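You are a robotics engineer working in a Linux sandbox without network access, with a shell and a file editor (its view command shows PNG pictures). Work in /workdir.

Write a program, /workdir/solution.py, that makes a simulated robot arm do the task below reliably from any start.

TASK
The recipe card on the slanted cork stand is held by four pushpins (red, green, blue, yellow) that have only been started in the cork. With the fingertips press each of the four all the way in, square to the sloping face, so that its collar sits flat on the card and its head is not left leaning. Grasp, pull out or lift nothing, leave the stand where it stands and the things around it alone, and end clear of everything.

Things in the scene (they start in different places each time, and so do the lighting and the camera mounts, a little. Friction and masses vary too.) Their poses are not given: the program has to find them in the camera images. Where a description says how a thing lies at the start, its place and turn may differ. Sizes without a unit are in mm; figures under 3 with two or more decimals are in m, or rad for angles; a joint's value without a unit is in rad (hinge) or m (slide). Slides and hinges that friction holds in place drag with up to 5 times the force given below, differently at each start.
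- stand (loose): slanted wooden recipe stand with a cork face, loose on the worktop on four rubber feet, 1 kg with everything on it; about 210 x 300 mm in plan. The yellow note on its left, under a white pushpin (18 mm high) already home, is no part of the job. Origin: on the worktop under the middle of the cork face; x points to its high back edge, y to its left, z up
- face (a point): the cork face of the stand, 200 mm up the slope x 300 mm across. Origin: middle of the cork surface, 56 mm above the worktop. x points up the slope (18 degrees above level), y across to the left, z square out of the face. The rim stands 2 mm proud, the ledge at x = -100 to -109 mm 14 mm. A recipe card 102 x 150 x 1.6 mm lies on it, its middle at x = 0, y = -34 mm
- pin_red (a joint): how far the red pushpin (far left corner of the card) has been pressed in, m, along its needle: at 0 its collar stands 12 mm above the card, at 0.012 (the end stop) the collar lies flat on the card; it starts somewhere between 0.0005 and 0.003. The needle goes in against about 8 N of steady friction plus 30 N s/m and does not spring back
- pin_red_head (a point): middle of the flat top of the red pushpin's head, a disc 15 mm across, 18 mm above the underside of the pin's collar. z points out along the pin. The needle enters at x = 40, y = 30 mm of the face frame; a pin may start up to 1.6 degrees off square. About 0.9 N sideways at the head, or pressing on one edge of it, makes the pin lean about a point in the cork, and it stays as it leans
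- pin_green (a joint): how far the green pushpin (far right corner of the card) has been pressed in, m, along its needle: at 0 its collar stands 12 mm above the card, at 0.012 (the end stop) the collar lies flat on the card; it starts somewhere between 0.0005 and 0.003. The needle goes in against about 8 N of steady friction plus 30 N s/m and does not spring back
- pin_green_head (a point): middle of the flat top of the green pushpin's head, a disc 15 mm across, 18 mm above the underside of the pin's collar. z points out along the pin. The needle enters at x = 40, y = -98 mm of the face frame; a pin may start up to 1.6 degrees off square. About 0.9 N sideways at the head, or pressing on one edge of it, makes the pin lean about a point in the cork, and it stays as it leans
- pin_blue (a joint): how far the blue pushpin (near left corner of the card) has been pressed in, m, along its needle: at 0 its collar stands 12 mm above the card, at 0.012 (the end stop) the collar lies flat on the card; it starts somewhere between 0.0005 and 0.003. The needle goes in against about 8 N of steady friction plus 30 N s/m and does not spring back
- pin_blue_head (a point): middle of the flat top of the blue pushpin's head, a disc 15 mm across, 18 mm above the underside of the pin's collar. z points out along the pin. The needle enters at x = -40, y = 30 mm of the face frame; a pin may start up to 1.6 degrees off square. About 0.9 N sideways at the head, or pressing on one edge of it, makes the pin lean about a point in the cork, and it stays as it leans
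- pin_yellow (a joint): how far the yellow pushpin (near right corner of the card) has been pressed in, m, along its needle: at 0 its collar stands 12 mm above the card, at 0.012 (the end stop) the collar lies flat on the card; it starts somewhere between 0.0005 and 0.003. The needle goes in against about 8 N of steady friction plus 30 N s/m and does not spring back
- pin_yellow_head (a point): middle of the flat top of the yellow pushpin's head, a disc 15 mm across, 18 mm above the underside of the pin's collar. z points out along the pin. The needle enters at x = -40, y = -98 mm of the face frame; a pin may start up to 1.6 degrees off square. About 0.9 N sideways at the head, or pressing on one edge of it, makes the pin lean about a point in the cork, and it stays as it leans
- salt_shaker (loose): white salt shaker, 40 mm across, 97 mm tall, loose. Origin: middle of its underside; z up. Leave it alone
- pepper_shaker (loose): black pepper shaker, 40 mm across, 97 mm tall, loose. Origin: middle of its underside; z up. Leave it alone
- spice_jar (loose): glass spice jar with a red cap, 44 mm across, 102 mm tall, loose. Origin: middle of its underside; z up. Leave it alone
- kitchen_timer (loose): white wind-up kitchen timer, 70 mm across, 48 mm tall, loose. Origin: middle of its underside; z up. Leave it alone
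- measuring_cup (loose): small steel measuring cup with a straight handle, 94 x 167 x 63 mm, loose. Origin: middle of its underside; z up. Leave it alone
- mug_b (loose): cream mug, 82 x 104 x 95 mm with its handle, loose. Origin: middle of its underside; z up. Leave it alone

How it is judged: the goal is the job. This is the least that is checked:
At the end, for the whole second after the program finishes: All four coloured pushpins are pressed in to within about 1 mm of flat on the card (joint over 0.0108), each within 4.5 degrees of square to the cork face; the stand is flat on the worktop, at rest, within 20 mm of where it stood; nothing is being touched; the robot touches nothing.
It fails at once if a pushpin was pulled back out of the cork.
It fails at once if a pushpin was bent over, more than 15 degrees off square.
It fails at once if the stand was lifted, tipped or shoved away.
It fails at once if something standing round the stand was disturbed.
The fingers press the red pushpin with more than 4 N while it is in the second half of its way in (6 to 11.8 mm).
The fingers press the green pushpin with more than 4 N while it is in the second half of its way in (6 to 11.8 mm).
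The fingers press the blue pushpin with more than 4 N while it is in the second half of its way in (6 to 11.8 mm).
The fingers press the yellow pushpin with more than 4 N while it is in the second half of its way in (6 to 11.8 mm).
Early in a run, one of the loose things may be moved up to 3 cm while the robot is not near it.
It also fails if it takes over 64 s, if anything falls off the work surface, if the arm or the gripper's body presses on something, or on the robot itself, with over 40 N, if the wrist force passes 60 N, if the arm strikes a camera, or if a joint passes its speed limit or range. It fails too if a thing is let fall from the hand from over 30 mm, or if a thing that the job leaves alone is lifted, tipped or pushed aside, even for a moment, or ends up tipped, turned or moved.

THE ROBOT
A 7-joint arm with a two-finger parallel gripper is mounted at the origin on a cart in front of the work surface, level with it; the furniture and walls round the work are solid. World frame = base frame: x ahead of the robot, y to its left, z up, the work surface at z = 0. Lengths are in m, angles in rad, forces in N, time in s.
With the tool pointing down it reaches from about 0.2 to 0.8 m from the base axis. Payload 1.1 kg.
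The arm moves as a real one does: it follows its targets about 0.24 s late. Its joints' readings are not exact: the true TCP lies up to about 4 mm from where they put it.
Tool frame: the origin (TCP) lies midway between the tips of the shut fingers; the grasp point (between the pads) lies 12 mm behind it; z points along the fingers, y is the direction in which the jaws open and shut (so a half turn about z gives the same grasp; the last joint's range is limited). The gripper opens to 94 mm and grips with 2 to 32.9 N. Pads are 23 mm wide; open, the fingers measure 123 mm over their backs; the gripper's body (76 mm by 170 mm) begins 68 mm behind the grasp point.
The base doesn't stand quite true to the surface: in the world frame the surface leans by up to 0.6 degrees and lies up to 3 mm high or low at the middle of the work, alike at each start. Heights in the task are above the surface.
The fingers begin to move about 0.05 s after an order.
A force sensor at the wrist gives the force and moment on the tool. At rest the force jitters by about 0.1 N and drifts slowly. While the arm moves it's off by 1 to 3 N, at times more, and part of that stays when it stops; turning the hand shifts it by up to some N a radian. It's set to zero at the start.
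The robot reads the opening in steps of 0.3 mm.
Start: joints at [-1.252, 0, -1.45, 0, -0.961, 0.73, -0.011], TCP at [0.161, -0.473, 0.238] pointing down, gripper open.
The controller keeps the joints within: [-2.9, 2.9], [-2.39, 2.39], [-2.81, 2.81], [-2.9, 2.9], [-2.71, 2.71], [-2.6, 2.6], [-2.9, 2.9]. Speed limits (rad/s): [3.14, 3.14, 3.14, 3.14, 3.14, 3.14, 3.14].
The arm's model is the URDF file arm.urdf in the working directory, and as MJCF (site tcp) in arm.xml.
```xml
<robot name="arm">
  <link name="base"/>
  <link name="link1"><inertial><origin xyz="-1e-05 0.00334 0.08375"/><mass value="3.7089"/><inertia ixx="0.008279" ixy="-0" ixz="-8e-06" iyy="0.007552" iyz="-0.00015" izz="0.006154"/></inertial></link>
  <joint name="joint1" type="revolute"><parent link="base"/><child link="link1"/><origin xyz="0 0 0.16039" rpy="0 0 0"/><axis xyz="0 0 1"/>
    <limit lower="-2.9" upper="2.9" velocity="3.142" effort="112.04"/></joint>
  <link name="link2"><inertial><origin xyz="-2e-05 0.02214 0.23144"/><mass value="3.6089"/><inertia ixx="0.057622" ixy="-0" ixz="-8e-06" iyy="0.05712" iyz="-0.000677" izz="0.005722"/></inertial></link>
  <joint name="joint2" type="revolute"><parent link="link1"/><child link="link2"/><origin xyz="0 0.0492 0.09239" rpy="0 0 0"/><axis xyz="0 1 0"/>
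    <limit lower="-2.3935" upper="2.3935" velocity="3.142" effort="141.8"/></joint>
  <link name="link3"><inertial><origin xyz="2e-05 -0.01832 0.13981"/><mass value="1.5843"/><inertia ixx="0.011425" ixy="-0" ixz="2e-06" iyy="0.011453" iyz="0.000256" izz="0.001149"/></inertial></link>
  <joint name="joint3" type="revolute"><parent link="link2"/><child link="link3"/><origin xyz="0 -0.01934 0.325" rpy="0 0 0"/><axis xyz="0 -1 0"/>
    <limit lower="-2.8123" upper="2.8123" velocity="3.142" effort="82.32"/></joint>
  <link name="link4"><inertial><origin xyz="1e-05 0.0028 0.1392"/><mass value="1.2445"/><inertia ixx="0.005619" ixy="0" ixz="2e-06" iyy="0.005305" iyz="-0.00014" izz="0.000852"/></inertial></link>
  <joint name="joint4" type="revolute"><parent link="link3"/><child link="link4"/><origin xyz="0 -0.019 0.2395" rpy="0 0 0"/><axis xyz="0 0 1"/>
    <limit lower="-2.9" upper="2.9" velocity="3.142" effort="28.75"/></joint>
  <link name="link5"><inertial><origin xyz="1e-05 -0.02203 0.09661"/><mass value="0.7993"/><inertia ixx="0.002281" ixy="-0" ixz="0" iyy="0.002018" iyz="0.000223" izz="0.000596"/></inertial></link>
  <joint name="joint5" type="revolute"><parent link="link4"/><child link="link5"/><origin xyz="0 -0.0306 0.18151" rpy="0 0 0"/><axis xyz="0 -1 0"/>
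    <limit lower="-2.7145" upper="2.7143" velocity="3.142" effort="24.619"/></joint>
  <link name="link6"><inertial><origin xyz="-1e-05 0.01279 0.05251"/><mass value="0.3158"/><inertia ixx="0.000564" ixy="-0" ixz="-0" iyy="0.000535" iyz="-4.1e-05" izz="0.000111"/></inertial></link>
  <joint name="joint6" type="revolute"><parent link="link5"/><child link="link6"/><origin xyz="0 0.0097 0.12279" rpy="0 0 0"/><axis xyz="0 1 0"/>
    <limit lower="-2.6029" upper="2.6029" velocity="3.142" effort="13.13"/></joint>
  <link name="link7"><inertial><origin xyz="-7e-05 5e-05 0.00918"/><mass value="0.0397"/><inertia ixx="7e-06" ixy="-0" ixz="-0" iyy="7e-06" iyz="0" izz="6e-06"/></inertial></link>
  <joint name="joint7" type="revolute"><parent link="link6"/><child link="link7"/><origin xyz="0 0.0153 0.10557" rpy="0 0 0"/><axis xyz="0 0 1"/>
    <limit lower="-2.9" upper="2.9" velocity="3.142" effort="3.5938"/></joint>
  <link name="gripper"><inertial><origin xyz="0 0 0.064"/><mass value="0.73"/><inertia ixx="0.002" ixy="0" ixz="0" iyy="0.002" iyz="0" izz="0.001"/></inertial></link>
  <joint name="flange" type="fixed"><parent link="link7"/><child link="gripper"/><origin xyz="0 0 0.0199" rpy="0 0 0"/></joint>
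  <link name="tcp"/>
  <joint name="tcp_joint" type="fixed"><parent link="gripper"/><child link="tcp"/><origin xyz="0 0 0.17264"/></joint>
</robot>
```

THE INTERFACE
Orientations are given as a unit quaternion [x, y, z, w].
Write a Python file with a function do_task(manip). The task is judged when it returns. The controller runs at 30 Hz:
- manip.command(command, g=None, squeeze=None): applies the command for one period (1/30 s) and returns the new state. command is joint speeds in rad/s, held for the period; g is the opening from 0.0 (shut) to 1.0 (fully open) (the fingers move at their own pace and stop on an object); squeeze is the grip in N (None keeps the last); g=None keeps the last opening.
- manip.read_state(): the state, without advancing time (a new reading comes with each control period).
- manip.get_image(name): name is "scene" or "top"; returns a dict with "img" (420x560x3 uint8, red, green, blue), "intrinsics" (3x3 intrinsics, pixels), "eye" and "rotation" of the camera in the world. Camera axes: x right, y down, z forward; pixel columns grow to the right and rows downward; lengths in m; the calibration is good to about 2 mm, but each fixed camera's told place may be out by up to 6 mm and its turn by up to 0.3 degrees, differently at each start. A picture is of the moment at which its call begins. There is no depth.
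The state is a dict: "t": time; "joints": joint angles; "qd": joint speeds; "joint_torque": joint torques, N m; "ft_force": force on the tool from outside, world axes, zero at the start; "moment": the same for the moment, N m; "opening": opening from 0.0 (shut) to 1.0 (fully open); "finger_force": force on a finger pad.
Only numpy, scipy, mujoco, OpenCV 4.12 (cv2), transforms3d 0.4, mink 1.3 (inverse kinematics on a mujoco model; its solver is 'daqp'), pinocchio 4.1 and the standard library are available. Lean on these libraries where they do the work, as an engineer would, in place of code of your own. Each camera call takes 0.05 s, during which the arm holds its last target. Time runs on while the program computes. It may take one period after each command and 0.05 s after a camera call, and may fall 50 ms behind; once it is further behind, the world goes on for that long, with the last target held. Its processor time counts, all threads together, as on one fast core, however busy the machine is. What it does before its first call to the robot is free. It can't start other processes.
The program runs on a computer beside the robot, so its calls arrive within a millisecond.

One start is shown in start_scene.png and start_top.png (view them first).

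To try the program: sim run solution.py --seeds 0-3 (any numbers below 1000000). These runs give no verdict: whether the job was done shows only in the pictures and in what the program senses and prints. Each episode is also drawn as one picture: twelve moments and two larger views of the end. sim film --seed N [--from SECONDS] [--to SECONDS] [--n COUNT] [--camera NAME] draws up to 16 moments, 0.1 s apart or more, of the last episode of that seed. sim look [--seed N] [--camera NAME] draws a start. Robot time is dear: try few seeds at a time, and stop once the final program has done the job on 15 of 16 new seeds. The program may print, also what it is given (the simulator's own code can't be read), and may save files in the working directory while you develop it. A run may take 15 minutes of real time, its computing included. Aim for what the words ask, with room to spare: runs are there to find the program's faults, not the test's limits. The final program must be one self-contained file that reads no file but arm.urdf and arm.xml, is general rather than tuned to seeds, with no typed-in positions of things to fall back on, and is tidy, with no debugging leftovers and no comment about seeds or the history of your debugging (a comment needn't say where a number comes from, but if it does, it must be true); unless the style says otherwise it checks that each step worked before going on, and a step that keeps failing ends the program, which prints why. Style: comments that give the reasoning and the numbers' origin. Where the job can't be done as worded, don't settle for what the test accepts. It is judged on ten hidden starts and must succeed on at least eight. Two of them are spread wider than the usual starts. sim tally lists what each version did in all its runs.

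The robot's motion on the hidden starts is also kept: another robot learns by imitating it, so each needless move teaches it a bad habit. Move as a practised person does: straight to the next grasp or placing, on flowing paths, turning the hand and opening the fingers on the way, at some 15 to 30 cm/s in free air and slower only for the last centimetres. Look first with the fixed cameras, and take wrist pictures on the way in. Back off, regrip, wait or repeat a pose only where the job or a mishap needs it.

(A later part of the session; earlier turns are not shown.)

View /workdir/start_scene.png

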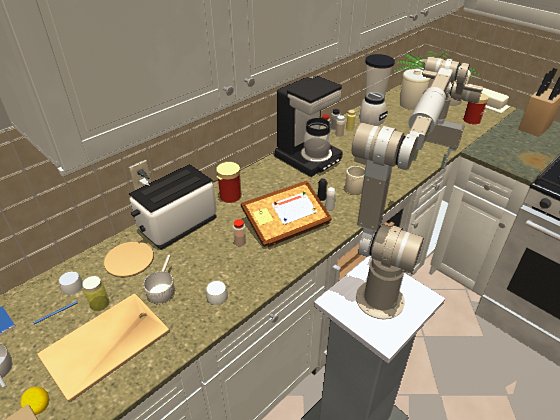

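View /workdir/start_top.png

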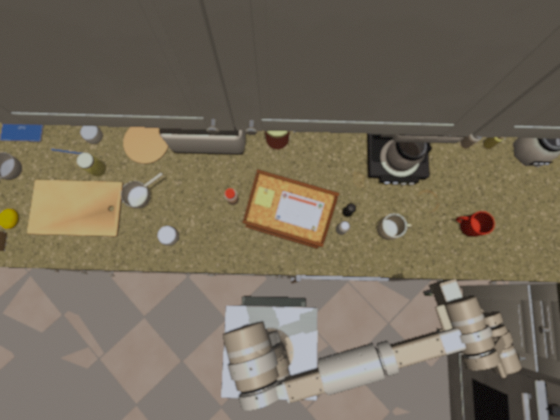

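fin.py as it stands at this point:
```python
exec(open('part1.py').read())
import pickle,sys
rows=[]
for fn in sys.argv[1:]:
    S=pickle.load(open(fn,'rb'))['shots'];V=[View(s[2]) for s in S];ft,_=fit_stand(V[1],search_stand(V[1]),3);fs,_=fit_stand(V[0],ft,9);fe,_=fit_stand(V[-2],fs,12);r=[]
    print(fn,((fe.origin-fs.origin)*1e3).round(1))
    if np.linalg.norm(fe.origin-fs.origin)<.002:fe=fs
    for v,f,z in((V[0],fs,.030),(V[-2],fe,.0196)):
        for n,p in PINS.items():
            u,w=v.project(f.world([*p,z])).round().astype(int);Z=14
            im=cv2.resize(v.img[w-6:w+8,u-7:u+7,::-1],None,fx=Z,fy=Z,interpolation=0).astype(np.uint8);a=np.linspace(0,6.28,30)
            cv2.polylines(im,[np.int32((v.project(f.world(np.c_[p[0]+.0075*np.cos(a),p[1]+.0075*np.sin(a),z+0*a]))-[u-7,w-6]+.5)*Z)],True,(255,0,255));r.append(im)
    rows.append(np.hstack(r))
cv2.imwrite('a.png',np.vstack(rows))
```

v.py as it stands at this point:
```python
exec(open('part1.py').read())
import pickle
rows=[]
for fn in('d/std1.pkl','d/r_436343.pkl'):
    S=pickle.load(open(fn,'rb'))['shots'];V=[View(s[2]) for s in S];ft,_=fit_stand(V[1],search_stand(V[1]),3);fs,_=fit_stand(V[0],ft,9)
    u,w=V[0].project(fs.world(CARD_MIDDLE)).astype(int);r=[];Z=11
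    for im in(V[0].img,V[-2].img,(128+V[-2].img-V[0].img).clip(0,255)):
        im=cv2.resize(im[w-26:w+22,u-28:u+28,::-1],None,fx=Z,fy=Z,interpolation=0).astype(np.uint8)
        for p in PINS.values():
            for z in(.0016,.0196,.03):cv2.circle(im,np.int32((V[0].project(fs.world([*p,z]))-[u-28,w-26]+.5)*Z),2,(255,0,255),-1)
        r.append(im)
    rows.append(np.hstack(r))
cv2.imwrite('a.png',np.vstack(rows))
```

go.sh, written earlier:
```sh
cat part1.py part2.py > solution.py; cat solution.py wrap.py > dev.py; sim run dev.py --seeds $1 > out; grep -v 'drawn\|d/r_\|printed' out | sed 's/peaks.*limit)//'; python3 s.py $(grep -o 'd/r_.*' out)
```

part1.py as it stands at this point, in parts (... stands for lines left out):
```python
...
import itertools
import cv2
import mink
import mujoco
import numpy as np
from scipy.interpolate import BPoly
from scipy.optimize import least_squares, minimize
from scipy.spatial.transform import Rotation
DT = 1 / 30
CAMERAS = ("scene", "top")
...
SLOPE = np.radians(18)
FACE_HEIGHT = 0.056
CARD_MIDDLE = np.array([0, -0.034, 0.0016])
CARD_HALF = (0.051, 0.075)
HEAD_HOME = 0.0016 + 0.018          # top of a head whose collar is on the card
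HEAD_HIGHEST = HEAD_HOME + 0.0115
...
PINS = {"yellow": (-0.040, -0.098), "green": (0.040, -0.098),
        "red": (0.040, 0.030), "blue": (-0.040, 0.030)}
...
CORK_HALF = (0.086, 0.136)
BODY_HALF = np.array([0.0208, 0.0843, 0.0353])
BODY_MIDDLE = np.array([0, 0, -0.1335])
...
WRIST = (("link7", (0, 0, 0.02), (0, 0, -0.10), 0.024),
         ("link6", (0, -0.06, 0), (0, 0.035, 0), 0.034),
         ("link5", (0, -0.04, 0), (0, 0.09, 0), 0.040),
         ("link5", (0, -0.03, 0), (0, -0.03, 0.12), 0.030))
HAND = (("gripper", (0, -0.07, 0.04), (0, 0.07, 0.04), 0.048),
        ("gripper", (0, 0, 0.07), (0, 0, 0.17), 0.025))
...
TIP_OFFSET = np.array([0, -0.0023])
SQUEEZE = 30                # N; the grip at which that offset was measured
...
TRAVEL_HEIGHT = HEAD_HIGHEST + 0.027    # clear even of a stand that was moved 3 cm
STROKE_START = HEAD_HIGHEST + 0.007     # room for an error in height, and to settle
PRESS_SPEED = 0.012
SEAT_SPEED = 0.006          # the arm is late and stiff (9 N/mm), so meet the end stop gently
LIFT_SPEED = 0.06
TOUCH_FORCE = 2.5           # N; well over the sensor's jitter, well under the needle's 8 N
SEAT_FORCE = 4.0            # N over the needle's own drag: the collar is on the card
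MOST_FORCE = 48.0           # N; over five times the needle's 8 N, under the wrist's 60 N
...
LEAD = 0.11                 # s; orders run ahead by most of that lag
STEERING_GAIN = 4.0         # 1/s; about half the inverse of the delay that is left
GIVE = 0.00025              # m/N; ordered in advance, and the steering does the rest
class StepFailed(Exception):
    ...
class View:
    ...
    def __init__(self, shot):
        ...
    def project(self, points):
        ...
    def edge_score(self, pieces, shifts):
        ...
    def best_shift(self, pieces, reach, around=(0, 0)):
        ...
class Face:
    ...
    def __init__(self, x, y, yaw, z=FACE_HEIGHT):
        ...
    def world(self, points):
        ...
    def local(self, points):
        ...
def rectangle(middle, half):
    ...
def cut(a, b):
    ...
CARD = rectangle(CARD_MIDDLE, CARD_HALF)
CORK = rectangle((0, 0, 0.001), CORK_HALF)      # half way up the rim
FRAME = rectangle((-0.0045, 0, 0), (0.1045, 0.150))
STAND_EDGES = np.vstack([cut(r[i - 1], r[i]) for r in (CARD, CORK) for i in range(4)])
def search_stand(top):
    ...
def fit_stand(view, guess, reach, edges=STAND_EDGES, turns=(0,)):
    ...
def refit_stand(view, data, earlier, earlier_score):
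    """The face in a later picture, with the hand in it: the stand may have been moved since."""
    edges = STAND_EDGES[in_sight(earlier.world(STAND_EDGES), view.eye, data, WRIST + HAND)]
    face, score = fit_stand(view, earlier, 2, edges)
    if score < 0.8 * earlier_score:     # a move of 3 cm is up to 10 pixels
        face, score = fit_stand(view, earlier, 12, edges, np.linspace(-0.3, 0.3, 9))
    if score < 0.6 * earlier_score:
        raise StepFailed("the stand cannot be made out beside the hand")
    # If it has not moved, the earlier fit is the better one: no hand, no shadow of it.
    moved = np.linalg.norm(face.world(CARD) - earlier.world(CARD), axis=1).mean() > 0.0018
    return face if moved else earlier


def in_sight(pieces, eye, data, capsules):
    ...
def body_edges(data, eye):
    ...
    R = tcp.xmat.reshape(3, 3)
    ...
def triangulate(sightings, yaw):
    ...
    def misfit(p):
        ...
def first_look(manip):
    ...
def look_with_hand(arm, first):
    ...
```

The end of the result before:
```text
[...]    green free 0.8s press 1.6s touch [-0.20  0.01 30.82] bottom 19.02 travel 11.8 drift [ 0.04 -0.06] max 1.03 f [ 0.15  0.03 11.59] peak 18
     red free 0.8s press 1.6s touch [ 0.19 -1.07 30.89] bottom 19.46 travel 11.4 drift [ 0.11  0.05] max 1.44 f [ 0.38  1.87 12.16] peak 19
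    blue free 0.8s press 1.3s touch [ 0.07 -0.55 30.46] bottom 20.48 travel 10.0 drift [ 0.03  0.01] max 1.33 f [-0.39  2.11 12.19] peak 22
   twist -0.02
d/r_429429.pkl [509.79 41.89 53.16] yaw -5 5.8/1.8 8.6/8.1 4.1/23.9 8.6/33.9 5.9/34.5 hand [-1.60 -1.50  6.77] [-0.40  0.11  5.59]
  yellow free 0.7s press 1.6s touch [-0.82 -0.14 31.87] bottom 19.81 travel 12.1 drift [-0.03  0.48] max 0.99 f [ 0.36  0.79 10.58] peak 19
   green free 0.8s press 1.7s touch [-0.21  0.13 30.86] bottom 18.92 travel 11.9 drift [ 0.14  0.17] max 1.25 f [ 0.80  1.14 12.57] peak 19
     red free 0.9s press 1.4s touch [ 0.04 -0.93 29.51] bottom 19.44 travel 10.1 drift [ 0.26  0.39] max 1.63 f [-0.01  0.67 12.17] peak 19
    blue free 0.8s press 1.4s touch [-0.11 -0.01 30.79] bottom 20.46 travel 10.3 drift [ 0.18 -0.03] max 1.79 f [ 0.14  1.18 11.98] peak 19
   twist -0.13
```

```bash
cd /workdir; python3 - <<'E'
s=open('part1.py').read()
a=s.index("    face, score = fit_stand(view, earlier, 2, edges)");b=s.index("    if score < 0.6 * earlier")
s=s[:a]+'''    near = fit_stand(view, earlier, 1, edges)
    far = fit_stand(view, earlier, 11, edges, np.linspace(-0.24, 0.24, 7))    # 3 cm is up to 10 pixels
    face, score = max(near, far, key=lambda fit: fit[1])
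'''+s[b:]
open('part1.py','w').write(s)
E
sh go.sh 100-107; python3 fin.py $(grep -o 'd/r_.*' out)
```

View /workdir/a.png

```text
seed 100: ran (18.08 s, 0.18 s of it while the program computed)
  : {'wrist_N': 20.63, 'joint_speed': 0.33}
    All four pins are pressed home.
seed 101: ran (18.08 s, 0.22 s of it while the program computed)
  : {'wrist_N': 20.56, 'joint_speed': 0.23}
    All four pins are pressed home.
seed 102: ran (18.03 s, 0.2 s of it while the program computed)
  : {'wrist_N': 21.67, 'joint_speed': 0.31}
    All four pins are pressed home.
seed 103: ran (17.61 s, 0.21 s of it while the program computed)
  : {'wrist_N': 21.94, 'joint_speed': 0.24}
    All four pins are pressed home.
seed 104: ran (17.89 s, 0.19 s of it while the program computed)
  : {'wrist_N': 21.91, 'joint_speed': 0.32}
    All four pins are pressed home.
seed 105: ran (18.68 s, 0.15 s of it while the program computed)
  : {'wrist_N': 20.39, 'joint_speed': 0.36}
    All four pins are pressed home.
seed 106: ran (17.61 s, 0.17 s of it while the program computed)
  : {'wrist_N': 21.75, 'joint_speed': 0.24}
    All four pins are pressed home.
seed 107: ran (18.07 s, 0.17 s of it while the program computed)
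  : {'wrist_N': 20.49, 'joint_speed': 0.26}
    All four pins are pressed home.
8 run
d/r_428442.pkl [466.11 87.58 54.68] yaw 1 5.4/1.7 8.8/4.7 8.6/0.2 8.6/0.2 5.5/1.2 5.5/1.2 hand [ 0.90 -1.80  7.55] [ 2.47  0.46  5.23]
  yellow free 0.9s press 1.3s touch [-0.09 -0.19 29.48] bottom 19.16 travel 10.3 drift [ 0.15  0.07] max 0.71 f [ 0.02  0.85  9.15] peak 17
   green free 1.0s press 1.4s touch [-0.09 -0.01 28.44] bottom 18.24 travel 10.2 drift [ 0.20  0.03] max 1.07 f [ 0.26  1.09 12.42] peak 18
     red free 0.8s press 1.5s touch [ 0.14 -0.87 30.07] bottom 18.97 travel 11.1 drift [-0.04  0.03] max 1.37 f [-0.33  0.56 11.72] peak 19
    blue free 0.8s press 1.4s touch [-0.00 -0.61 30.72] bottom 19.95 travel 10.8 drift [ 0.03 -0.03] max 1.20 f [-1.39  2.40 12.38] peak 21
   twist -0.05
d/r_433511.pkl [531.28 -71.95 53.07] yaw 1 5.9/3.5 8.6/8.0 8.2/0.7 8.2/0.7 5.8/0.8 5.8/0.8 hand [-2.30 -0.70  7.21] [-0.11 -0.31  5.43]
  yellow free 0.9s press 1.4s touch [-0.09 -0.03 29.18] bottom 18.68 travel 10.5 drift [ 0.10  0.03] max 0.96 f [ 0.33  0.21 11.94] peak 20
   green free 1.0s press 1.4s touch [-0.06 -0.07 27.65] bottom 17.77 travel 9.9 drift [ 0.19 -0.15] max 1.25 f [-0.39 -1.83 12.14] peak 18
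     red free 1.0s press 1.3s touch [-0.01 -0.03 28.03] bottom 18.47 travel 9.6 drift [ 0.25 -0.10] max 1.25 f [ 0.10 -0.49 13.03] peak 20
    blue free 0.8s press 1.5s touch [-0.15 -0.13 30.79] bottom 19.41 travel 11.4 drift [-0.05  0.44] max 1.59 f [ 0.76 -0.38 12.44] peak 21
   twist -0.03
d/r_440539.pkl [480.81 20.49 53.95] yaw -7 5.2/2.3 8.0/13.5 7.9/0.7 7.9/0.7 5.1/1.1 5.1/1.1 hand [-0.20  1.00  6.99] [-1.33 -1.85  4.75]
  yellow free 0.9s press 1.3s touch [-0.32 -0.29 29.07] bottom 19.52 travel 9.5 drift [ 0.02 -0.42] max 0.79 f [ 0.33  2.53 12.11] peak 22
   green free 0.9s press 1.5s touch [-0.15 -0.00 29.20] bottom 18.50 travel 10.7 drift [ 0.10 -0.08] max 0.95 f [ 0.30 -0.22 12.17] peak 19
     red free 0.9s press 1.4s touch [ 0.10 -0.83 29.65] bottom 19.04 travel 10.6 drift [ 0.16  0.11] max 1.01 f [-0.29 -0.17 10.67] peak 17
    blue free 0.8s press 1.4s touch [ 0.02 -0.63 30.74] bottom 20.05 travel 10.7 drift [ 0.14  0.03] max 1.07 f [-0.29  2.09 12.36] peak 19
   twist 0.02
d/r_449121.pkl [474.94 -20.95 52.68] yaw 14 6.0/4.3 8.9/17.5 8.6/0.0 8.6/0.0 5.9/0.5 5.9/0.5 hand [ 1.30 -1.50  7.37] [-3.98 -0.23  5.47]
  yellow free 0.7s press 1.4s touch [ 0.59  0.68 31.47] bottom 20.44 travel 11.0 drift [-0.08  0.21] max 1.14 f [-1.66 -0.91 12.15] peak 22
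   green free 0.7s press 1.6s touch [-0.19 -0.03 31.47] bottom 19.65 travel 11.8 drift [ 0.05 -0.03] max 0.66 f [-0.69  0.39 12.48] peak 19
     red free 0.6s press 1.6s touch [ 0.29 -0.05 32.55] bottom 20.73 travel 11.8 drift [-0.07  0.02] max 0.77 f [-0.54 -0.08 12.31] peak 20
    blue free 0.7s press 1.3s touch [ 0.19  0.58 31.77] bottom 21.51 travel 10.3 drift [-0.05  0.08] max 0.47 f [-0.05 -0.67 11.91] peak 21
   twist 0.01
d/r_438059.pkl [481.13 36.15 54.06] yaw -6 5.7/3.8 8.3/7.1 8.4/0.4 8.4/0.4 5.6/0.7 5.6/0.7 hand [ 0.20 -0.70  6.96] [-0.76  2.13  5.27]
  yellow free 0.9s press 1.3s touch [-0.06  0.56 29.53] bottom 19.56 travel 10.0 drift [ 0.14 -0.29] max 0.77 f [ 0.42  1.02 12.35] peak 21
   green free 1.0s press 1.3s touch [-0.09  0.13 28.40] bottom 18.56 travel 9.8 drift [ 0.15 -0.19] max 0.96 f [ 0.47  1.02 12.46] peak 20
     red free 0.9s press 1.4s touch [ 0.08 -0.67 29.21] bottom 19.02 travel 10.2 drift [ 0.16  0.12] max 1.23 f [-0.38  0.08 12.44] peak 19
    blue free 0.8s press 1.3s touch [-0.02 -0.55 29.91] bottom 20.02 travel 9.9 drift [ 0.03 -0.00] max 1.33 f [-0.76  2.54 12.46] peak 22
   twist 0.00
d/r_433015.pkl [515.33 127.67 53.56] yaw -5 5.9/4.0 8.2/12.7 7.9/0.5 7.9/0.5 6.0/0.8 6.0/0.8 hand [-0.20 -2.10  6.90] [-2.59 -1.50  6.01]
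  yellow free 0.8s press 1.3s touch [-0.45  0.23 30.04] bottom 19.90 travel 10.1 drift [ 0.05  0.00] max 1.10 f [ 0.22 -1.86 12.45] peak 21
   green free 0.9s press 1.4s touch [-0.16  0.00 29.25] bottom 18.91 travel 10.3 drift [ 0.13  0.07] max 1.08 f [ 0.28 -1.01 12.29] peak 19
     red free 0.8s press 1.6s touch [ 0.47 -1.52 30.57] bottom 19.46 travel 11.1 drift [ 0.20  0.16] max 1.48 f [-0.74  2.34 11.80] peak 17
    blue free 0.7s press 1.5s touch [ 0.31 -0.86 31.61] bottom 20.43 travel 11.2 drift [ 0.07  0.06] max 1.24 f [-0.21  1.70 12.53] peak 20
   twist 0.02
d/r_417100.pkl [506.85 -91.13 52.61] yaw -5 5.3/2.4 8.1/9.2 8.0/0.2 8.0/0.2 5.2/0.6 5.2/0.6 hand [-1.00 -1.70  6.77] [ 0.78  0.44  4.21]
  yellow free 0.9s press 1.3s touch [-0.09 -0.11 28.83] bottom 19.45 travel 9.4 drift [ 0.17 -0.04] max 0.87 f [ 0.09 -0.15 12.32] peak 22
   green free 0.8s press 1.6s touch [-0.20 -0.01 30.08] bottom 18.45 travel 11.6 drift [ 0.02  0.04] max 1.40 f [-0.45 -1.22 11.82] peak 18
     red free 0.9s press 1.3s touch [-0.02  0.06 28.93] bottom 19.26 travel 9.7 drift [ 0.16 -0.21] max 1.07 f [ 0.34 -0.13 12.09] peak 19
    blue free 0.7s press 1.4s touch [-0.05  0.67 31.21] bottom 20.22 travel 11.0 drift [ 0.23 -0.04] max 0.68 f [ 0.54 -0.82  9.50] peak 17
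   twist 0.05
d/r_437349.pkl [486.49 -55.03 53.78] yaw -7 5.5/3.2 8.3/5.7 8.2/0.6 8.2/0.6 5.5/0.8 5.5/0.8 hand [-0.70 -1.20  7.91] [ 1.22 -0.17  5.09]
  yellow free 0.8s press 1.6s touch [-0.03 -0.13 30.80] bottom 18.98 travel 11.8 drift [-0.09  0.04] max 0.80 f [-0.06  0.30 12.16] peak 21
   green free 0.9s press 1.6s touch [-0.15 -0.01 29.30] bottom 17.97 travel 11.3 drift [ 0.10 -0.02] max 1.10 f [ 0.37 -0.99 12.23] peak 18
     red free 0.8s press 1.5s touch [ 0.01 -1.58 29.96] bottom 18.44 travel 11.5 drift [ 0.06  0.47] max 1.08 f [ 0.60  0.40  8.52] peak 15
    blue free 0.8s press 1.5s touch [-0.06 -0.12 30.85] bottom 19.47 travel 11.4 drift [ 0.12  0.01] max 1.07 f [ 0.58  1.45 12.10] peak 19
   twist -0.01
d/r_428442.pkl [ 0.5 -0.   0. ]
d/r_433511.pkl [-0.5  0.1  0. ]
d/r_440539.pkl [-0.  -0.3  0. ]
d/r_449121.pkl [-0.2  0.1  0. ]
d/r_438059.pkl [ 0.2 -0.2  0. ]
d/r_433015.pkl [-0.2  0.1  0. ]
d/r_417100.pkl [-0.6  0.   0. ]
d/r_437349.pkl [ 0.2 -0.3  0. ]
```

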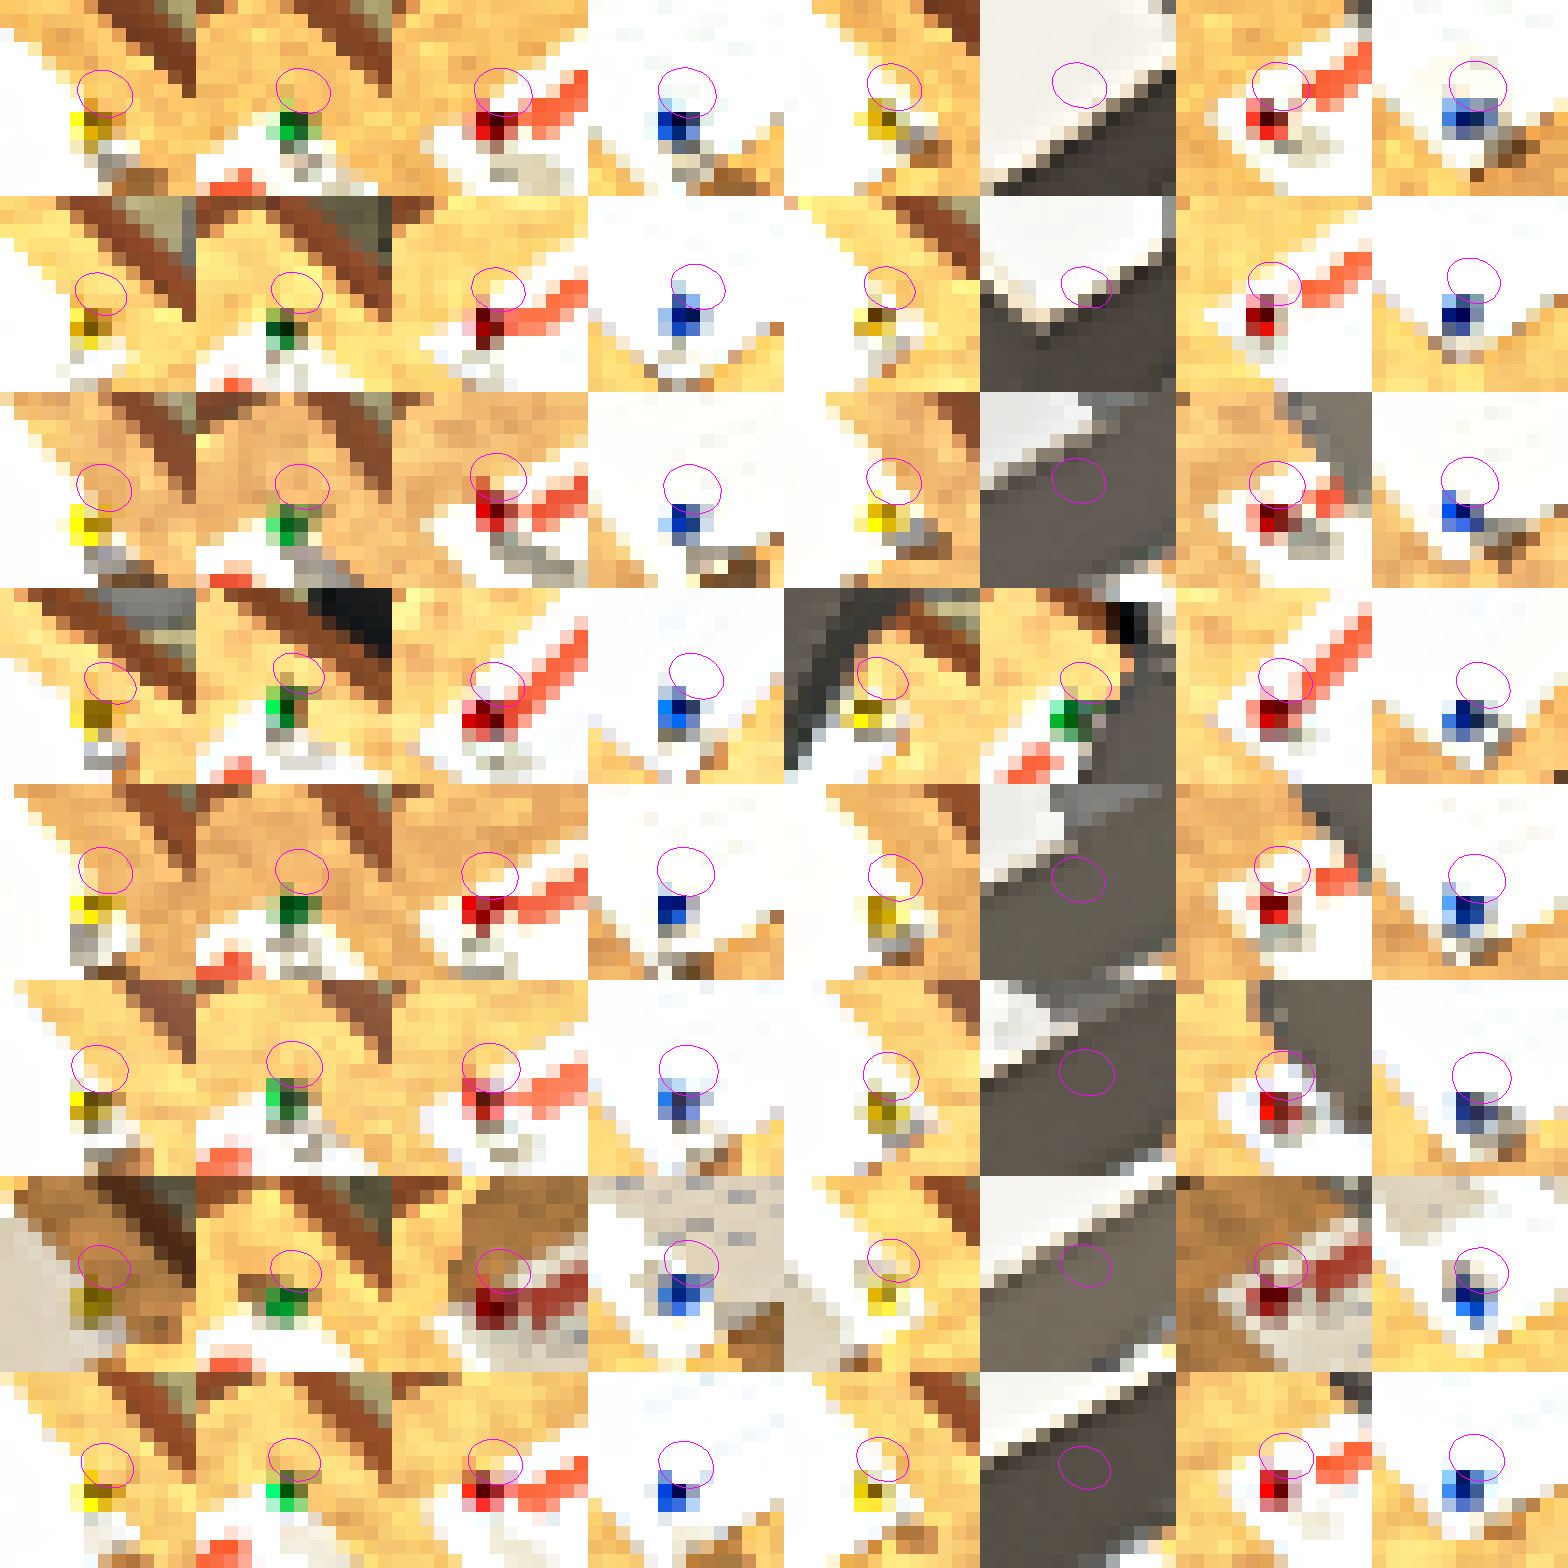

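```bash
cd /workdir; cp out out1; sh go.sh 108-113; sim run solution.py --seeds 114-115; cat > v.py <<'E'
import pickle,sys,cv2,numpy as np
r=[]
for f in sys.argv[1:]:
    o=pickle.load(open(f,'rb'));S=o['shots'];a,b=S[1][2]['img'],S[-1][2]['img']
    r.append(cv2.resize((a*.35+3.*cv2.absdiff(a,b)).clip(0,255).astype(np.uint8)[125:285,90:440,::-1],None,fx=1.6,fy=1.6))
    P=np.array([s['p'] for s in o['log']]);t=np.array([s['t'] for s in o['log']]);print('%.2f'%(np.linalg.norm(np.diff(P,axis=0),axis=1)/np.diff(t)).max(),end=' ')
r.append(r[0]*0);cv2.imwrite('a.png',np.vstack([np.hstack(r[i:i+3]) for i in range(0,15,3)]))
E
python3 v.py $(cat out1 out|grep -o 'd/r_.*'); sed -n '1,80p;/- moving/,$p' solution.py
```

View /workdir/a.png

```text
seed 108: ran (18.08 s, 0.18 s of it while the program computed)
  : {'wrist_N': 20.6, 'joint_speed': 0.33}
    All four pins are pressed home.
seed 109: ran (18.47 s, 0.2 s of it while the program computed)
  : {'wrist_N': 21.05, 'joint_speed': 0.31}
    All four pins are pressed home.
seed 110: ran (18.18 s, 0.18 s of it while the program computed)
  : {'wrist_N': 21.62, 'joint_speed': 0.28}
    All four pins are pressed home.
seed 111: ran (17.46 s, 0.19 s of it while the program computed)
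  : {'wrist_N': 22.2, 'joint_speed': 0.24}
    All four pins are pressed home.
seed 112: ran (17.67 s, 0.17 s of it while the program computed)
  : {'wrist_N': 20.18, 'joint_speed': 0.41}
    All four pins are pressed home.
seed 113: ran (17.4 s, 0.17 s of it while the program computed)
  : {'wrist_N': 23.51, 'joint_speed': 0.23}
    All four pins are pressed home.
6 run
d/r_439981.pkl [483.40 13.81 54.30] yaw -13 5.9/2.2 8.5/8.8 8.3/0.9 8.3/0.9 5.9/0.9 5.9/0.9 hand [ 2.50 -0.30  6.54] [ 1.55 -0.16  5.55]
  yellow free 0.8s press 1.4s touch [-0.00 -0.91 29.97] bottom 18.94 travel 11.0 drift [ 0.18  0.22] max 0.68 f [ 0.30 -1.54  8.50] peak 16
   green free 0.9s press 1.5s touch [-0.15 -0.11 29.21] bottom 17.92 travel 11.3 drift [ 0.04 -0.26] max 1.02 f [ 0.25 -1.98 11.85] peak 18
     red free 0.9s press 1.5s touch [ 0.38 -1.46 28.88] bottom 18.25 travel 10.6 drift [ 0.24  0.07] max 1.02 f [-0.12  0.89 12.21] peak 18
    blue free 0.9s press 1.3s touch [ 0.12 -0.54 29.16] bottom 19.28 travel 9.9 drift [-0.11  0.05] max 0.69 f [ 0.19 -1.15 11.16] peak 21
   twist -0.01
d/r_425836.pkl [474.74 74.95 55.42] yaw 2 5.9/3.2 8.8/16.3 8.4/0.1 8.4/0.1 5.9/0.8 5.9/0.8 hand [-1.10  0.90  7.10] [ 2.74  0.86  5.61]
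  yellow free 0.8s press 1.6s touch [-0.09 -0.02 29.87] bottom 18.31 travel 11.6 drift [ 0.12 -0.12] max 0.81 f [ 0.13 -0.55 12.31] peak 20
   green free 1.0s press 1.4s touch [-0.05 -0.01 27.51] bottom 17.40 travel 10.1 drift [ 0.16 -0.22] max 0.98 f [ 0.25 -1.02 11.95] peak 18
     red free 1.0s press 1.4s touch [ 0.07 -0.89 28.35] bottom 18.17 travel 10.2 drift [ 0.01  0.18] max 1.00 f [ 0.00 -1.09 12.27] peak 19
    blue free 0.8s press 1.5s touch [-0.14 -0.21 30.30] bottom 19.06 travel 11.2 drift [-0.18 -0.12] max 0.82 f [ 0.77 -0.80 12.20] peak 21
   twist 0.02
d/r_443038.pkl [483.84 51.32 54.52] yaw 9 5.5/5.3 8.6/9.3 8.7/0.0 8.7/0.0 5.5/0.9 5.5/0.9 hand [ 0.10 -0.40  6.83] [ 0.06  3.05  4.67]
  yellow free 0.8s press 1.5s touch [-0.21 -0.10 30.33] bottom 18.88 travel 11.4 drift [-0.03  0.09] max 0.67 f [ 0.64  2.49 12.54] peak 21
   green free 1.0s press 1.3s touch [-0.06 -0.06 27.59] bottom 18.03 travel 9.6 drift [ 0.17 -0.08] max 0.75 f [ 0.23  2.06 12.11] peak 20
     red free 0.9s press 1.4s touch [-0.01 -1.49 29.28] bottom 19.09 travel 10.2 drift [ 0.01  0.05] max 1.05 f [ 0.25  1.57 11.08] peak 19
    blue free 0.7s press 1.5s touch [-0.12 -0.44 31.12] bottom 19.81 travel 11.3 drift [-0.05  0.31] max 1.08 f [ 0.33  0.99 12.40] peak 21
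   twist 0.14
d/r_434073.pkl [466.64 -92.53 52.72] yaw 1 5.2/3.0 7.8/3.7 7.9/0.3 7.9/0.3 5.1/0.8 5.1/0.8 hand [ 0.70 -1.20  6.04] [ 1.43  0.03  4.39]
  yellow free 0.7s press 1.5s touch [-0.29 -0.55 31.28] bottom 19.85 travel 11.4 drift [-0.17  0.16] max 0.95 f [-1.25  0.21 12.29] peak 22
   green free 0.9s press 1.5s touch [-0.20 -0.01 29.71] bottom 18.95 travel 10.8 drift [ 0.28 -0.17] max 1.04 f [-0.67 -1.61 12.51] peak 18
     red free 0.7s press 1.6s touch [ 0.04  0.07 31.25] bottom 19.86 travel 11.4 drift [ 0.15 -0.08] max 1.12 f [ 0.15 -2.20 11.94] peak 19
    blue free 0.8s press 1.3s touch [-0.03  0.69 30.70] bottom 20.81 travel 9.9 drift [ 0.02  0.04] max 0.93 f [-0.40 -2.38 12.16] peak 22
   twist -0.06
d/r_415848.pkl [480.36 81.77 52.77] yaw -16 5.4/2.6 8.0/12.3 7.7/0.4 7.7/0.4 5.5/1.1 5.5/1.1 hand [-0.50 -2.20  6.67] [-2.71 -0.40  6.25]
  yellow free 0.7s press 1.3s touch [ 0.18  0.16 32.04] bottom 21.53 travel 10.5 drift [-0.18 -0.07] max 0.59 f [-0.79 -0.15  9.67] peak 18
   green free 0.8s press 1.4s touch [-0.20 -0.05 30.98] bottom 20.51 travel 10.5 drift [ 0.17  0.10] max 0.85 f [-0.17 -0.67 12.05] peak 18
     red free 0.7s press 1.5s touch [ 0.41 -0.99 31.65] bottom 20.71 travel 10.9 drift [ 0.22  0.10] max 1.34 f [-0.53  2.20 12.23] peak 17
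    blue free 0.7s press 1.4s touch [ 0.31 -0.37 32.04] bottom 21.67 travel 10.4 drift [ 0.01 -0.02] max 1.46 f [-0.85  2.50 12.19] peak 20
   twist 0.07
d/r_457411.pkl [467.98 -71.30 52.91] yaw 6 5.3/3.6 8.5/1.8 8.3/0.3 8.3/0.3 5.1/0.4 5.1/0.4 hand [-0.90 -1.40  7.62] [-1.07 -2.11  4.92]
  yellow free 0.7s press 1.6s touch [ 0.61  1.01 31.27] bottom 19.66 travel 11.6 drift [ 0.14 -0.04] max 1.46 f [-1.43 -2.16 12.18] peak 19
   green free 1.0s press 1.3s touch [-0.13 -0.08 28.42] bottom 18.85 travel 9.6 drift [ 0.03 -0.23] max 1.31 f [-0.66 -1.97 12.24] peak 20
     red free 0.8s press 1.4s touch [ 0.02  0.02 30.52] bottom 19.82 travel 10.7 drift [-0.07 -0.13] max 1.20 f [-0.38 -2.39 11.97] peak 20
    blue free 0.8s press 1.3s touch [ 0.10  0.68 30.86] bottom 20.72 travel 10.1 drift [-0.21  0.12] max 1.10 f [-1.31 -3.28 12.16] peak 23
   twist -0.09
seed 114: ran (17.95 s, 0.15 s of it while the program computed)
  peaks (forces smoothed over 0.04 s; joint_speed as a share of its limit): {'wrist_N': 21.29, 'joint_speed': 0.37}
  printed:
    All four pins are pressed home.
seed 115: ran (17.72 s, 0.19 s of it while the program computed)
  peaks (forces smoothed over 0.04 s; joint_speed as a share of its limit): {'wrist_N': 19.96, 'joint_speed': 0.26}
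  printed:
    All four pins are pressed home.
seed 114 drawn, picture: /workdir/pics/film_50_114.png
seed 115 drawn, picture: /workdir/pics/film_50_115.png
2 run
0.38 0.37 0.39 0.37 0.39 0.39 0.37 0.37 0.40 0.37 0.37 0.37 0.39 0.37 """Press the four pushpins of the recipe card home with the shut fingertips.

Aiming: a pin's head is only 4 pixels wide and a camera's told pose can be out
by a head's width. So the pins are placed from the long edges of the card and
the cork, and each camera is first corrected by where it sees the gripper's
body. That also cancels the error of the joint readings.

Pressing: the head sticks to the fingertips, and each 0.4 mm that they drift
sideways leans the pin by about a degree. So the stroke is steered by the joint
readings, and ends when the pin has gone its way and more force moves it no more.
"""
import itertools

import cv2
import mink
import mujoco
import numpy as np
from scipy.interpolate import BPoly
from scipy.optimize import least_squares, minimize
from scipy.spatial.transform import Rotation

DT = 1 / 30
CAMERAS = ("scene", "top")

# The stand, from the task's description; places are in the face frame.
SLOPE = np.radians(18)
FACE_HEIGHT = 0.056
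CARD_MIDDLE = np.array([0, -0.034, 0.0016])
CARD_HALF = (0.051, 0.075)
HEAD_HOME = 0.0016 + 0.018          # top of a head whose collar is on the card
HEAD_HIGHEST = HEAD_HOME + 0.0115
# In pressing order: once round the card, from the corner nearest the hand's start.
PINS = {"yellow": (-0.040, -0.098), "green": (0.040, -0.098),
        "red": (0.040, 0.030), "blue": (-0.040, 0.030)}

# Measured in camera pictures: the cork that shows inside the rim, and the box
# that the gripper's body appears as (tool frame).
CORK_HALF = (0.086, 0.136)
BODY_HALF = np.array([0.0208, 0.0843, 0.0353])
BODY_MIDDLE = np.array([0, 0, -0.1335])
# Capsules (link, end, end, radius) round the parts that get in the cameras' way.
WRIST = (("link7", (0, 0, 0.02), (0, 0, -0.10), 0.024),
         ("link6", (0, -0.06, 0), (0, 0.035, 0), 0.034),
         ("link5", (0, -0.04, 0), (0, 0.09, 0), 0.040),
         ("link5", (0, -0.03, 0), (0, -0.03, 0.12), 0.030))
HAND = (("gripper", (0, -0.07, 0.04), (0, 0.07, 0.04), 0.048),
        ("gripper", (0, 0, 0.07), (0, 0, 0.17), 0.025))

# The shut fingertips form a shallow hollow, which bears evenly on a head only when
# centred on it. Touching heads from both sides showed that this takes the TCP
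# 2.3 mm to the right of where the cameras put the pin.
TIP_OFFSET = np.array([0, -0.0023])
SQUEEZE = 30                # N; the grip at which that offset was measured

# Heights of the fingertips above the face.
TRAVEL_HEIGHT = HEAD_HIGHEST + 0.027    # clear even of a stand that was moved 3 cm
STROKE_START = HEAD_HIGHEST + 0.007     # room for an error in height, and to settle

PRESS_SPEED = 0.012
SEAT_SPEED = 0.006          # the arm is late and stiff (9 N/mm), so meet the end stop gently
LIFT_SPEED = 0.06
TOUCH_FORCE = 2.5           # N; well over the sensor's jitter, well under the needle's 8 N
SEAT_FORCE = 4.0            # N over the needle's own drag: the collar is on the card
MOST_FORCE = 48.0           # N; over five times the needle's 8 N, under the wrist's 60 N

# The arm's response, from logged moves: about 0.1 s of dead time, then a lag of about
# 0.15 s; under load the fingertips give way outwards by 0.25 to 0.4 mm/N.
LEAD = 0.11                 # s; orders run ahead by most of that lag
STEERING_GAIN = 4.0         # 1/s; about half the inverse of the delay that is left
GIVE = 0.00025              # m/N; ordered in advance, and the steering does the rest


class StepFailed(Exception):
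    """A step did not work and the job cannot go on."""


# ---------------------------------------------------------------- seeing

class View:
    """One picture with its camera model."""
# ---------------------------------------------------------------- moving

class Arm:
    """Turns tool poses into joint speeds. `target` is what was ordered, `tcp` what is read."""

    def __init__(self, manip):
        model = mujoco.MjModel.from_xml_path("arm.xml")
        self.ordered, self.actual = mink.Configuration(model), mink.Configuration(model)
        self.task = mink.FrameTask("tcp", "site", position_cost=1.0, orientation_cost=0.3)
        self.manip = manip
        self.note(manip.read_state())
        self.ordered.update(self.actual.q)
        self.speeds = np.zeros(model.nv)
        self.target = self.tcp
        self.rotation = self.actual.data.site("tcp").xmat.reshape(3, 3).copy()

    def note(self, state):
        self.state = state
        self.actual.update(np.asarray(state["joints"]))
        self.tcp = self.actual.data.site("tcp").xpos.copy()

    def step(self, target, rotation):
        """One control period towards the pose, with the fingers shut."""
        self.target, self.rotation = target, rotation
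        self.task.set_target(mink.SE3.from_rotation_and_translation(mink.SO3.from_matrix(rotation), target))
        speeds = mink.solve_ik(self.ordered, [self.task], DT, "daqp", damping=1e-6)
        self.ordered.integrate_inplace(speeds, DT)
        command = speeds + LEAD * (speeds - self.speeds) / DT
        self.speeds = speeds
        self.note(self.manip.command(command, g=0.0, squeeze=SQUEEZE))

    def sweep(self, controls, rotation, speed, first=0.0, last=0.0):
        """Follow a Bezier curve at a mean `speed`, entering at speed `first` and leaving at `last`."""
        curve = BPoly(np.array([self.target, *controls])[:, None], [0, 1])
        knots = np.linspace(0, 1, 400)
        way = np.r_[0, np.linalg.norm(np.diff(curve(knots), axis=0), axis=1).cumsum()]
        length = way[-1]
        n = int(length / speed / DT) + 1
        a, b = first * n * DT / 5, last * n * DT / 5     # quintic: no acceleration at the ends
        travelled = BPoly(np.c_[[0, a, 2 * a, length - 2 * b, length - b, length]], [0, n])
        start = self.rotation
        turn = Rotation.from_matrix(rotation @ start.T).as_rotvec()
        for s in travelled(np.arange(1, n + 1)):
            self.step(curve(np.interp(s, way, knots)), Rotation.from_rotvec(turn * s / length).as_matrix() @ start)

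    def settle(self):
        """Let the arm catch up with its target."""
        for _ in range(20):
            self.step(self.target, self.rotation)
            if np.abs(self.state["qd"]).max() < 0.02:
                break


def stroke(face, name):
    """A pin's stroke, in the face frame: its start, the slant to arrive on, and the way from the base.

    A joint that reverses sticks for 2 to 4 mm and then jumps, which must not happen on
    the pin. Coming down on this slant has the base and elbow joints already turning the
    way they will turn while pressing.
    """
    start = np.array([*(PINS[name] + TIP_OFFSET), STROKE_START])
    x, y, _ = face.world(start)
    swing = np.array([-y, x, 0]) / np.hypot(x, y) @ face.R      # how the base joint moves the hand
    outward = np.array([swing[1], -swing[0], 0])
    slant = (0, 0, 1) + 0.35 * outward + 0.22 * np.sign(swing[2]) * swing
    return start, slant, outward


def press(arm, face, name):
    """Press the pin below the fingertips home. False if the fingertips meet no pin."""
    order, _, outward = stroke(face, name)
    line = order[:2].copy()     # where on the face the stroke should run
    free, drags = [], []        # force readings before the touch, and while the needle slides
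    touch, speed, load, seated = None, PRESS_SPEED, 0.0, 0
    for tick in range(int(8 / DT)):
        at = face.local(arm.tcp)
        reading = arm.state["ft_force"] @ face.R[:, 2]
        if touch is None:
            free.append(reading)
        force = reading - np.median(free[-12:])     # every move shifts the sensor's zero

        if touch is None:
            if force > TOUCH_FORCE and at[2] < STROKE_START - 0.002:
                # From here on the head goes where the fingertips go: keep to this line.
                touch, line = at[2], at[:2]
            elif at[2] < HEAD_HOME + 0.003:
                return False
        else:
            depth = touch - at[2]
            if force > MOST_FORCE:
                raise StepFailed(f"the {name} pin jams {depth * 1000:.1f} mm in, at {force:.0f} N")
            if depth > 0.015:
                raise StepFailed(f"the fingertips slipped off the {name} pin")
            # A pin has 9 to 11.5 mm to go, so before 7.5 mm all the force is drag.
            if depth < 0.0075:
                drags.append(force)
            elif seated or force > np.median(drags[-10:]) + SEAT_FORCE:
                seated += 1
            if seated:
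                # Let go once the head is back on its line to about a degree.
                drift = np.linalg.norm(at[:2] - line)
                if drift < 0.0005 or (seated > 1 / DT and drift < 0.0012):
                    return True
                if seated > 2 / DT:
                    raise StepFailed(f"the {name} pin's head was dragged {drift * 1000:.1f} mm aside")
                speed = 0.0
            else:
                load += 0.3 * (force - load)    # smoothed, to keep the jitter out of the orders
                if depth > 0.007 or force > MOST_FORCE / 2:
                    speed = max(SEAT_SPEED, speed - 0.001)

        # Joint friction bends an unsteered stroke by some 2 mm. In the first 0.3 s
        # the arm is merely late, which needs no correcting.
        if tick > 0.3 / DT:
            order[:2] += STEERING_GAIN * DT * (line - at[:2])
        order[2] -= speed * DT
        arm.step(face.world(order - GIVE * load * outward), face.tool)
    raise StepFailed(f"the {name} pin did not reach its stop in time")


def lift_off(arm, face):
    """Back straight off the head, so that the next move cannot drag it sideways."""
    normal = face.R[:, 2]
    start = arm.tcp
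    for tick in range(1, 20):
        arm.step(arm.target + normal * LIFT_SPEED * min(1, tick / 4) * DT, face.tool)
        if (arm.tcp - start) @ normal > 0.001:
            break


def hop(arm, face, name):
    """Carry a lift on in one arch to the start of this pin's stroke."""
    start, slant, _ = stroke(face, name)
    here = face.local(arm.target)[:2]
    controls = [(*here, TRAVEL_HEIGHT)] + [start + rise * slant for rise in (0.036, 0.036, 0.016, 0)]
    arm.sweep(face.world(controls), face.tool, 0.15, LIFT_SPEED, PRESS_SPEED)


def aim_and_descend(arm, face, first, name):
    """Look from the travel height, then come down to the start of the stroke. Returns the face."""
    try:
        face = look_with_hand(arm, first)
    except StepFailed as why:
        print(f"Looking again from over the card: {why}.")
        arm.sweep(face.world([(*CARD_MIDDLE[:2], TRAVEL_HEIGHT + 0.02)]), face.tool, 0.12)
        face = look_with_hand(arm, first)
    start, slant, _ = stroke(face, name)
    arm.sweep(face.world([start + 0.018 * slant, start]), face.tool, 0.05, last=PRESS_SPEED)
    return face


def press_all(arm):
    first = first_look(arm.manip)
    face, _ = first[1]
    names = list(PINS)
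    # Stay high over the things on the worktop (up to 102 mm), then curve down square to the face.
    start, slant, _ = stroke(face, names[0])
    above = start + (TRAVEL_HEIGHT - STROKE_START) * slant
    arm.sweep(face.world([above + (0, 0, 0.13), above]), face.tool, 0.20)
    face = aim_and_descend(arm, face, first, names[0])
    try:
        for name in names:
            if name != names[0]:
                lift_off(arm, face)
                hop(arm, face, name)
            if not press(arm, face, name):
                print(f"Missed the {name} pin; looking again.")
                lift_off(arm, face)
                arm.sweep(face.world([(*PINS[name], TRAVEL_HEIGHT)]), face.tool, 0.06, LIFT_SPEED)
                face = aim_and_descend(arm, face, first, name)
                if not press(arm, face, name):
                    raise StepFailed(f"the fingertips twice met no {name} pin")
    finally:    # done or not, end clear of everything
        lift_off(arm, face)
        arm.sweep([arm.target + 0.07 * face.R[:, 2]], face.tool, 0.12, LIFT_SPEED)
        arm.settle()


def do_task(manip):
    try:
        press_all(Arm(manip))
        print("All four pins are pressed home.")
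    except StepFailed as why:
        print(f"Stopped: {why}.")
```

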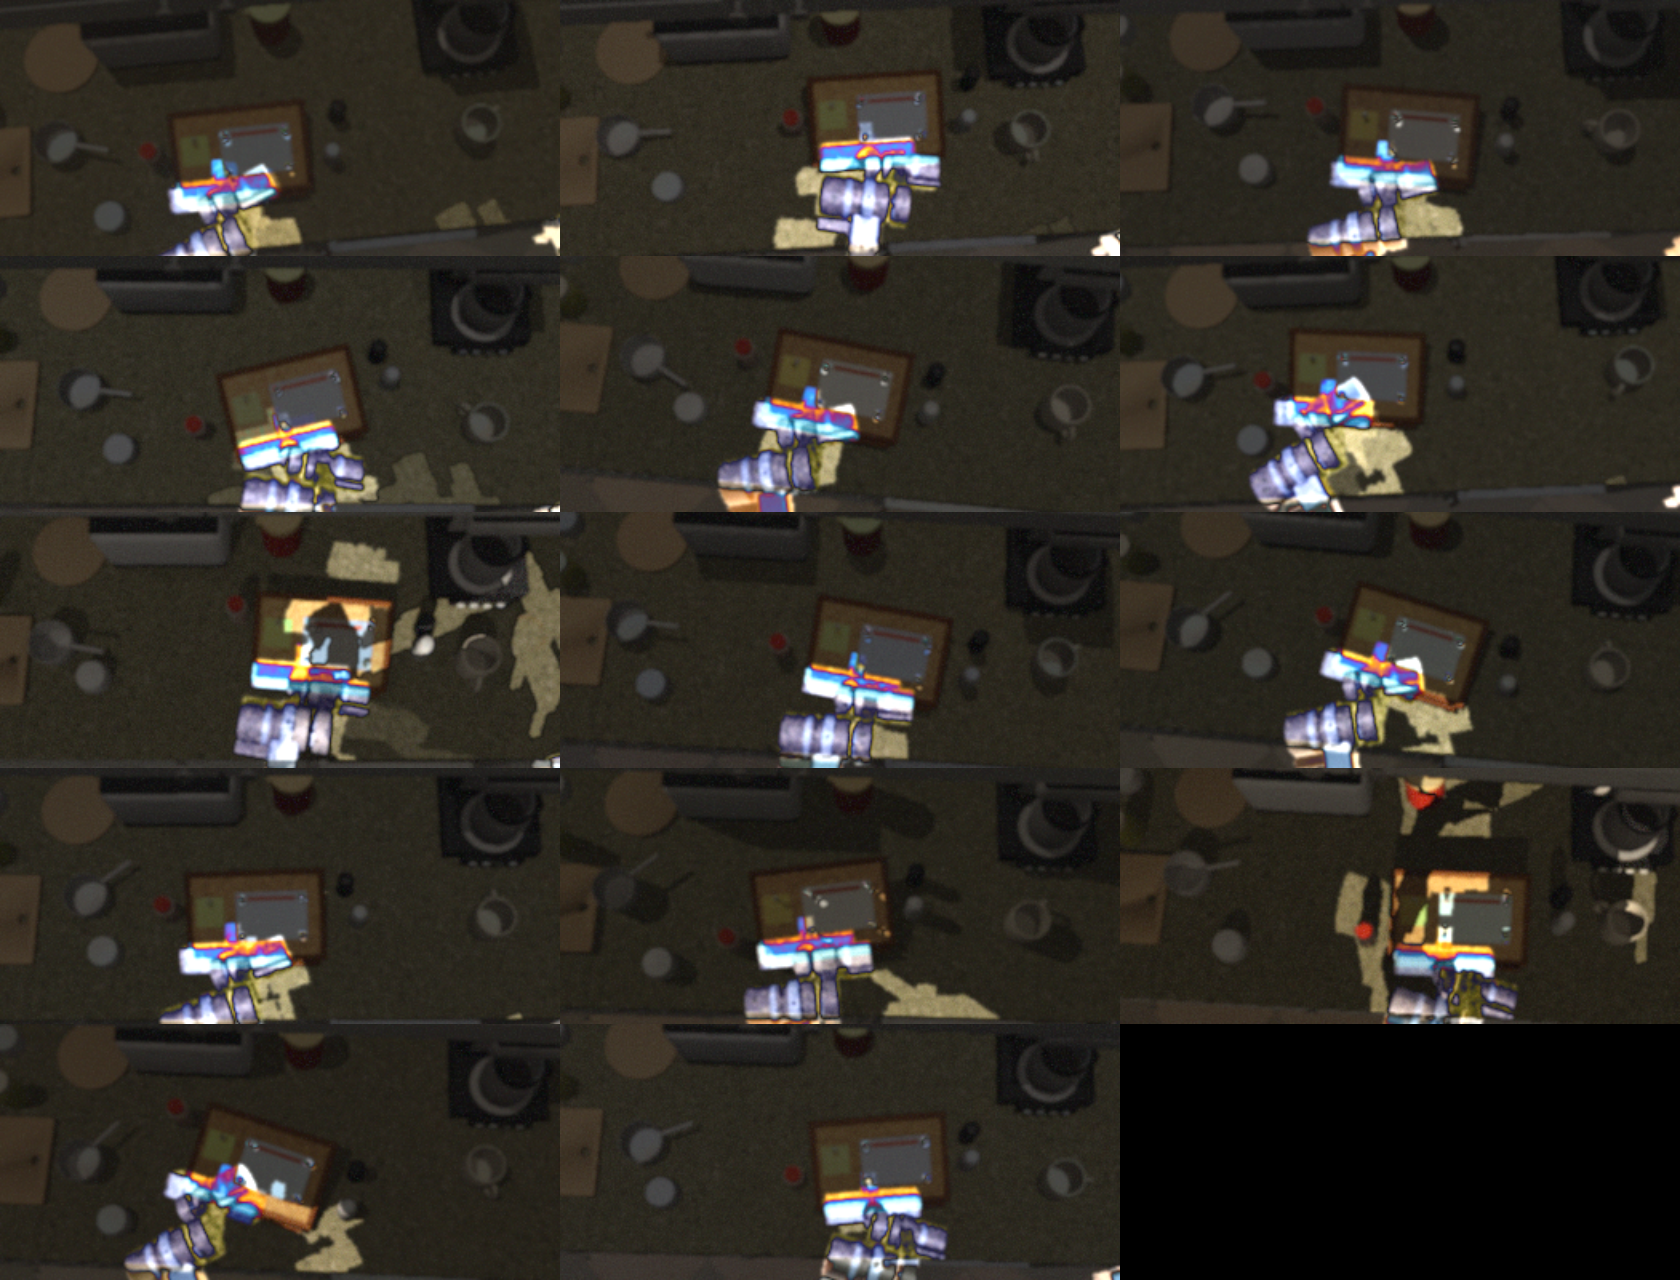

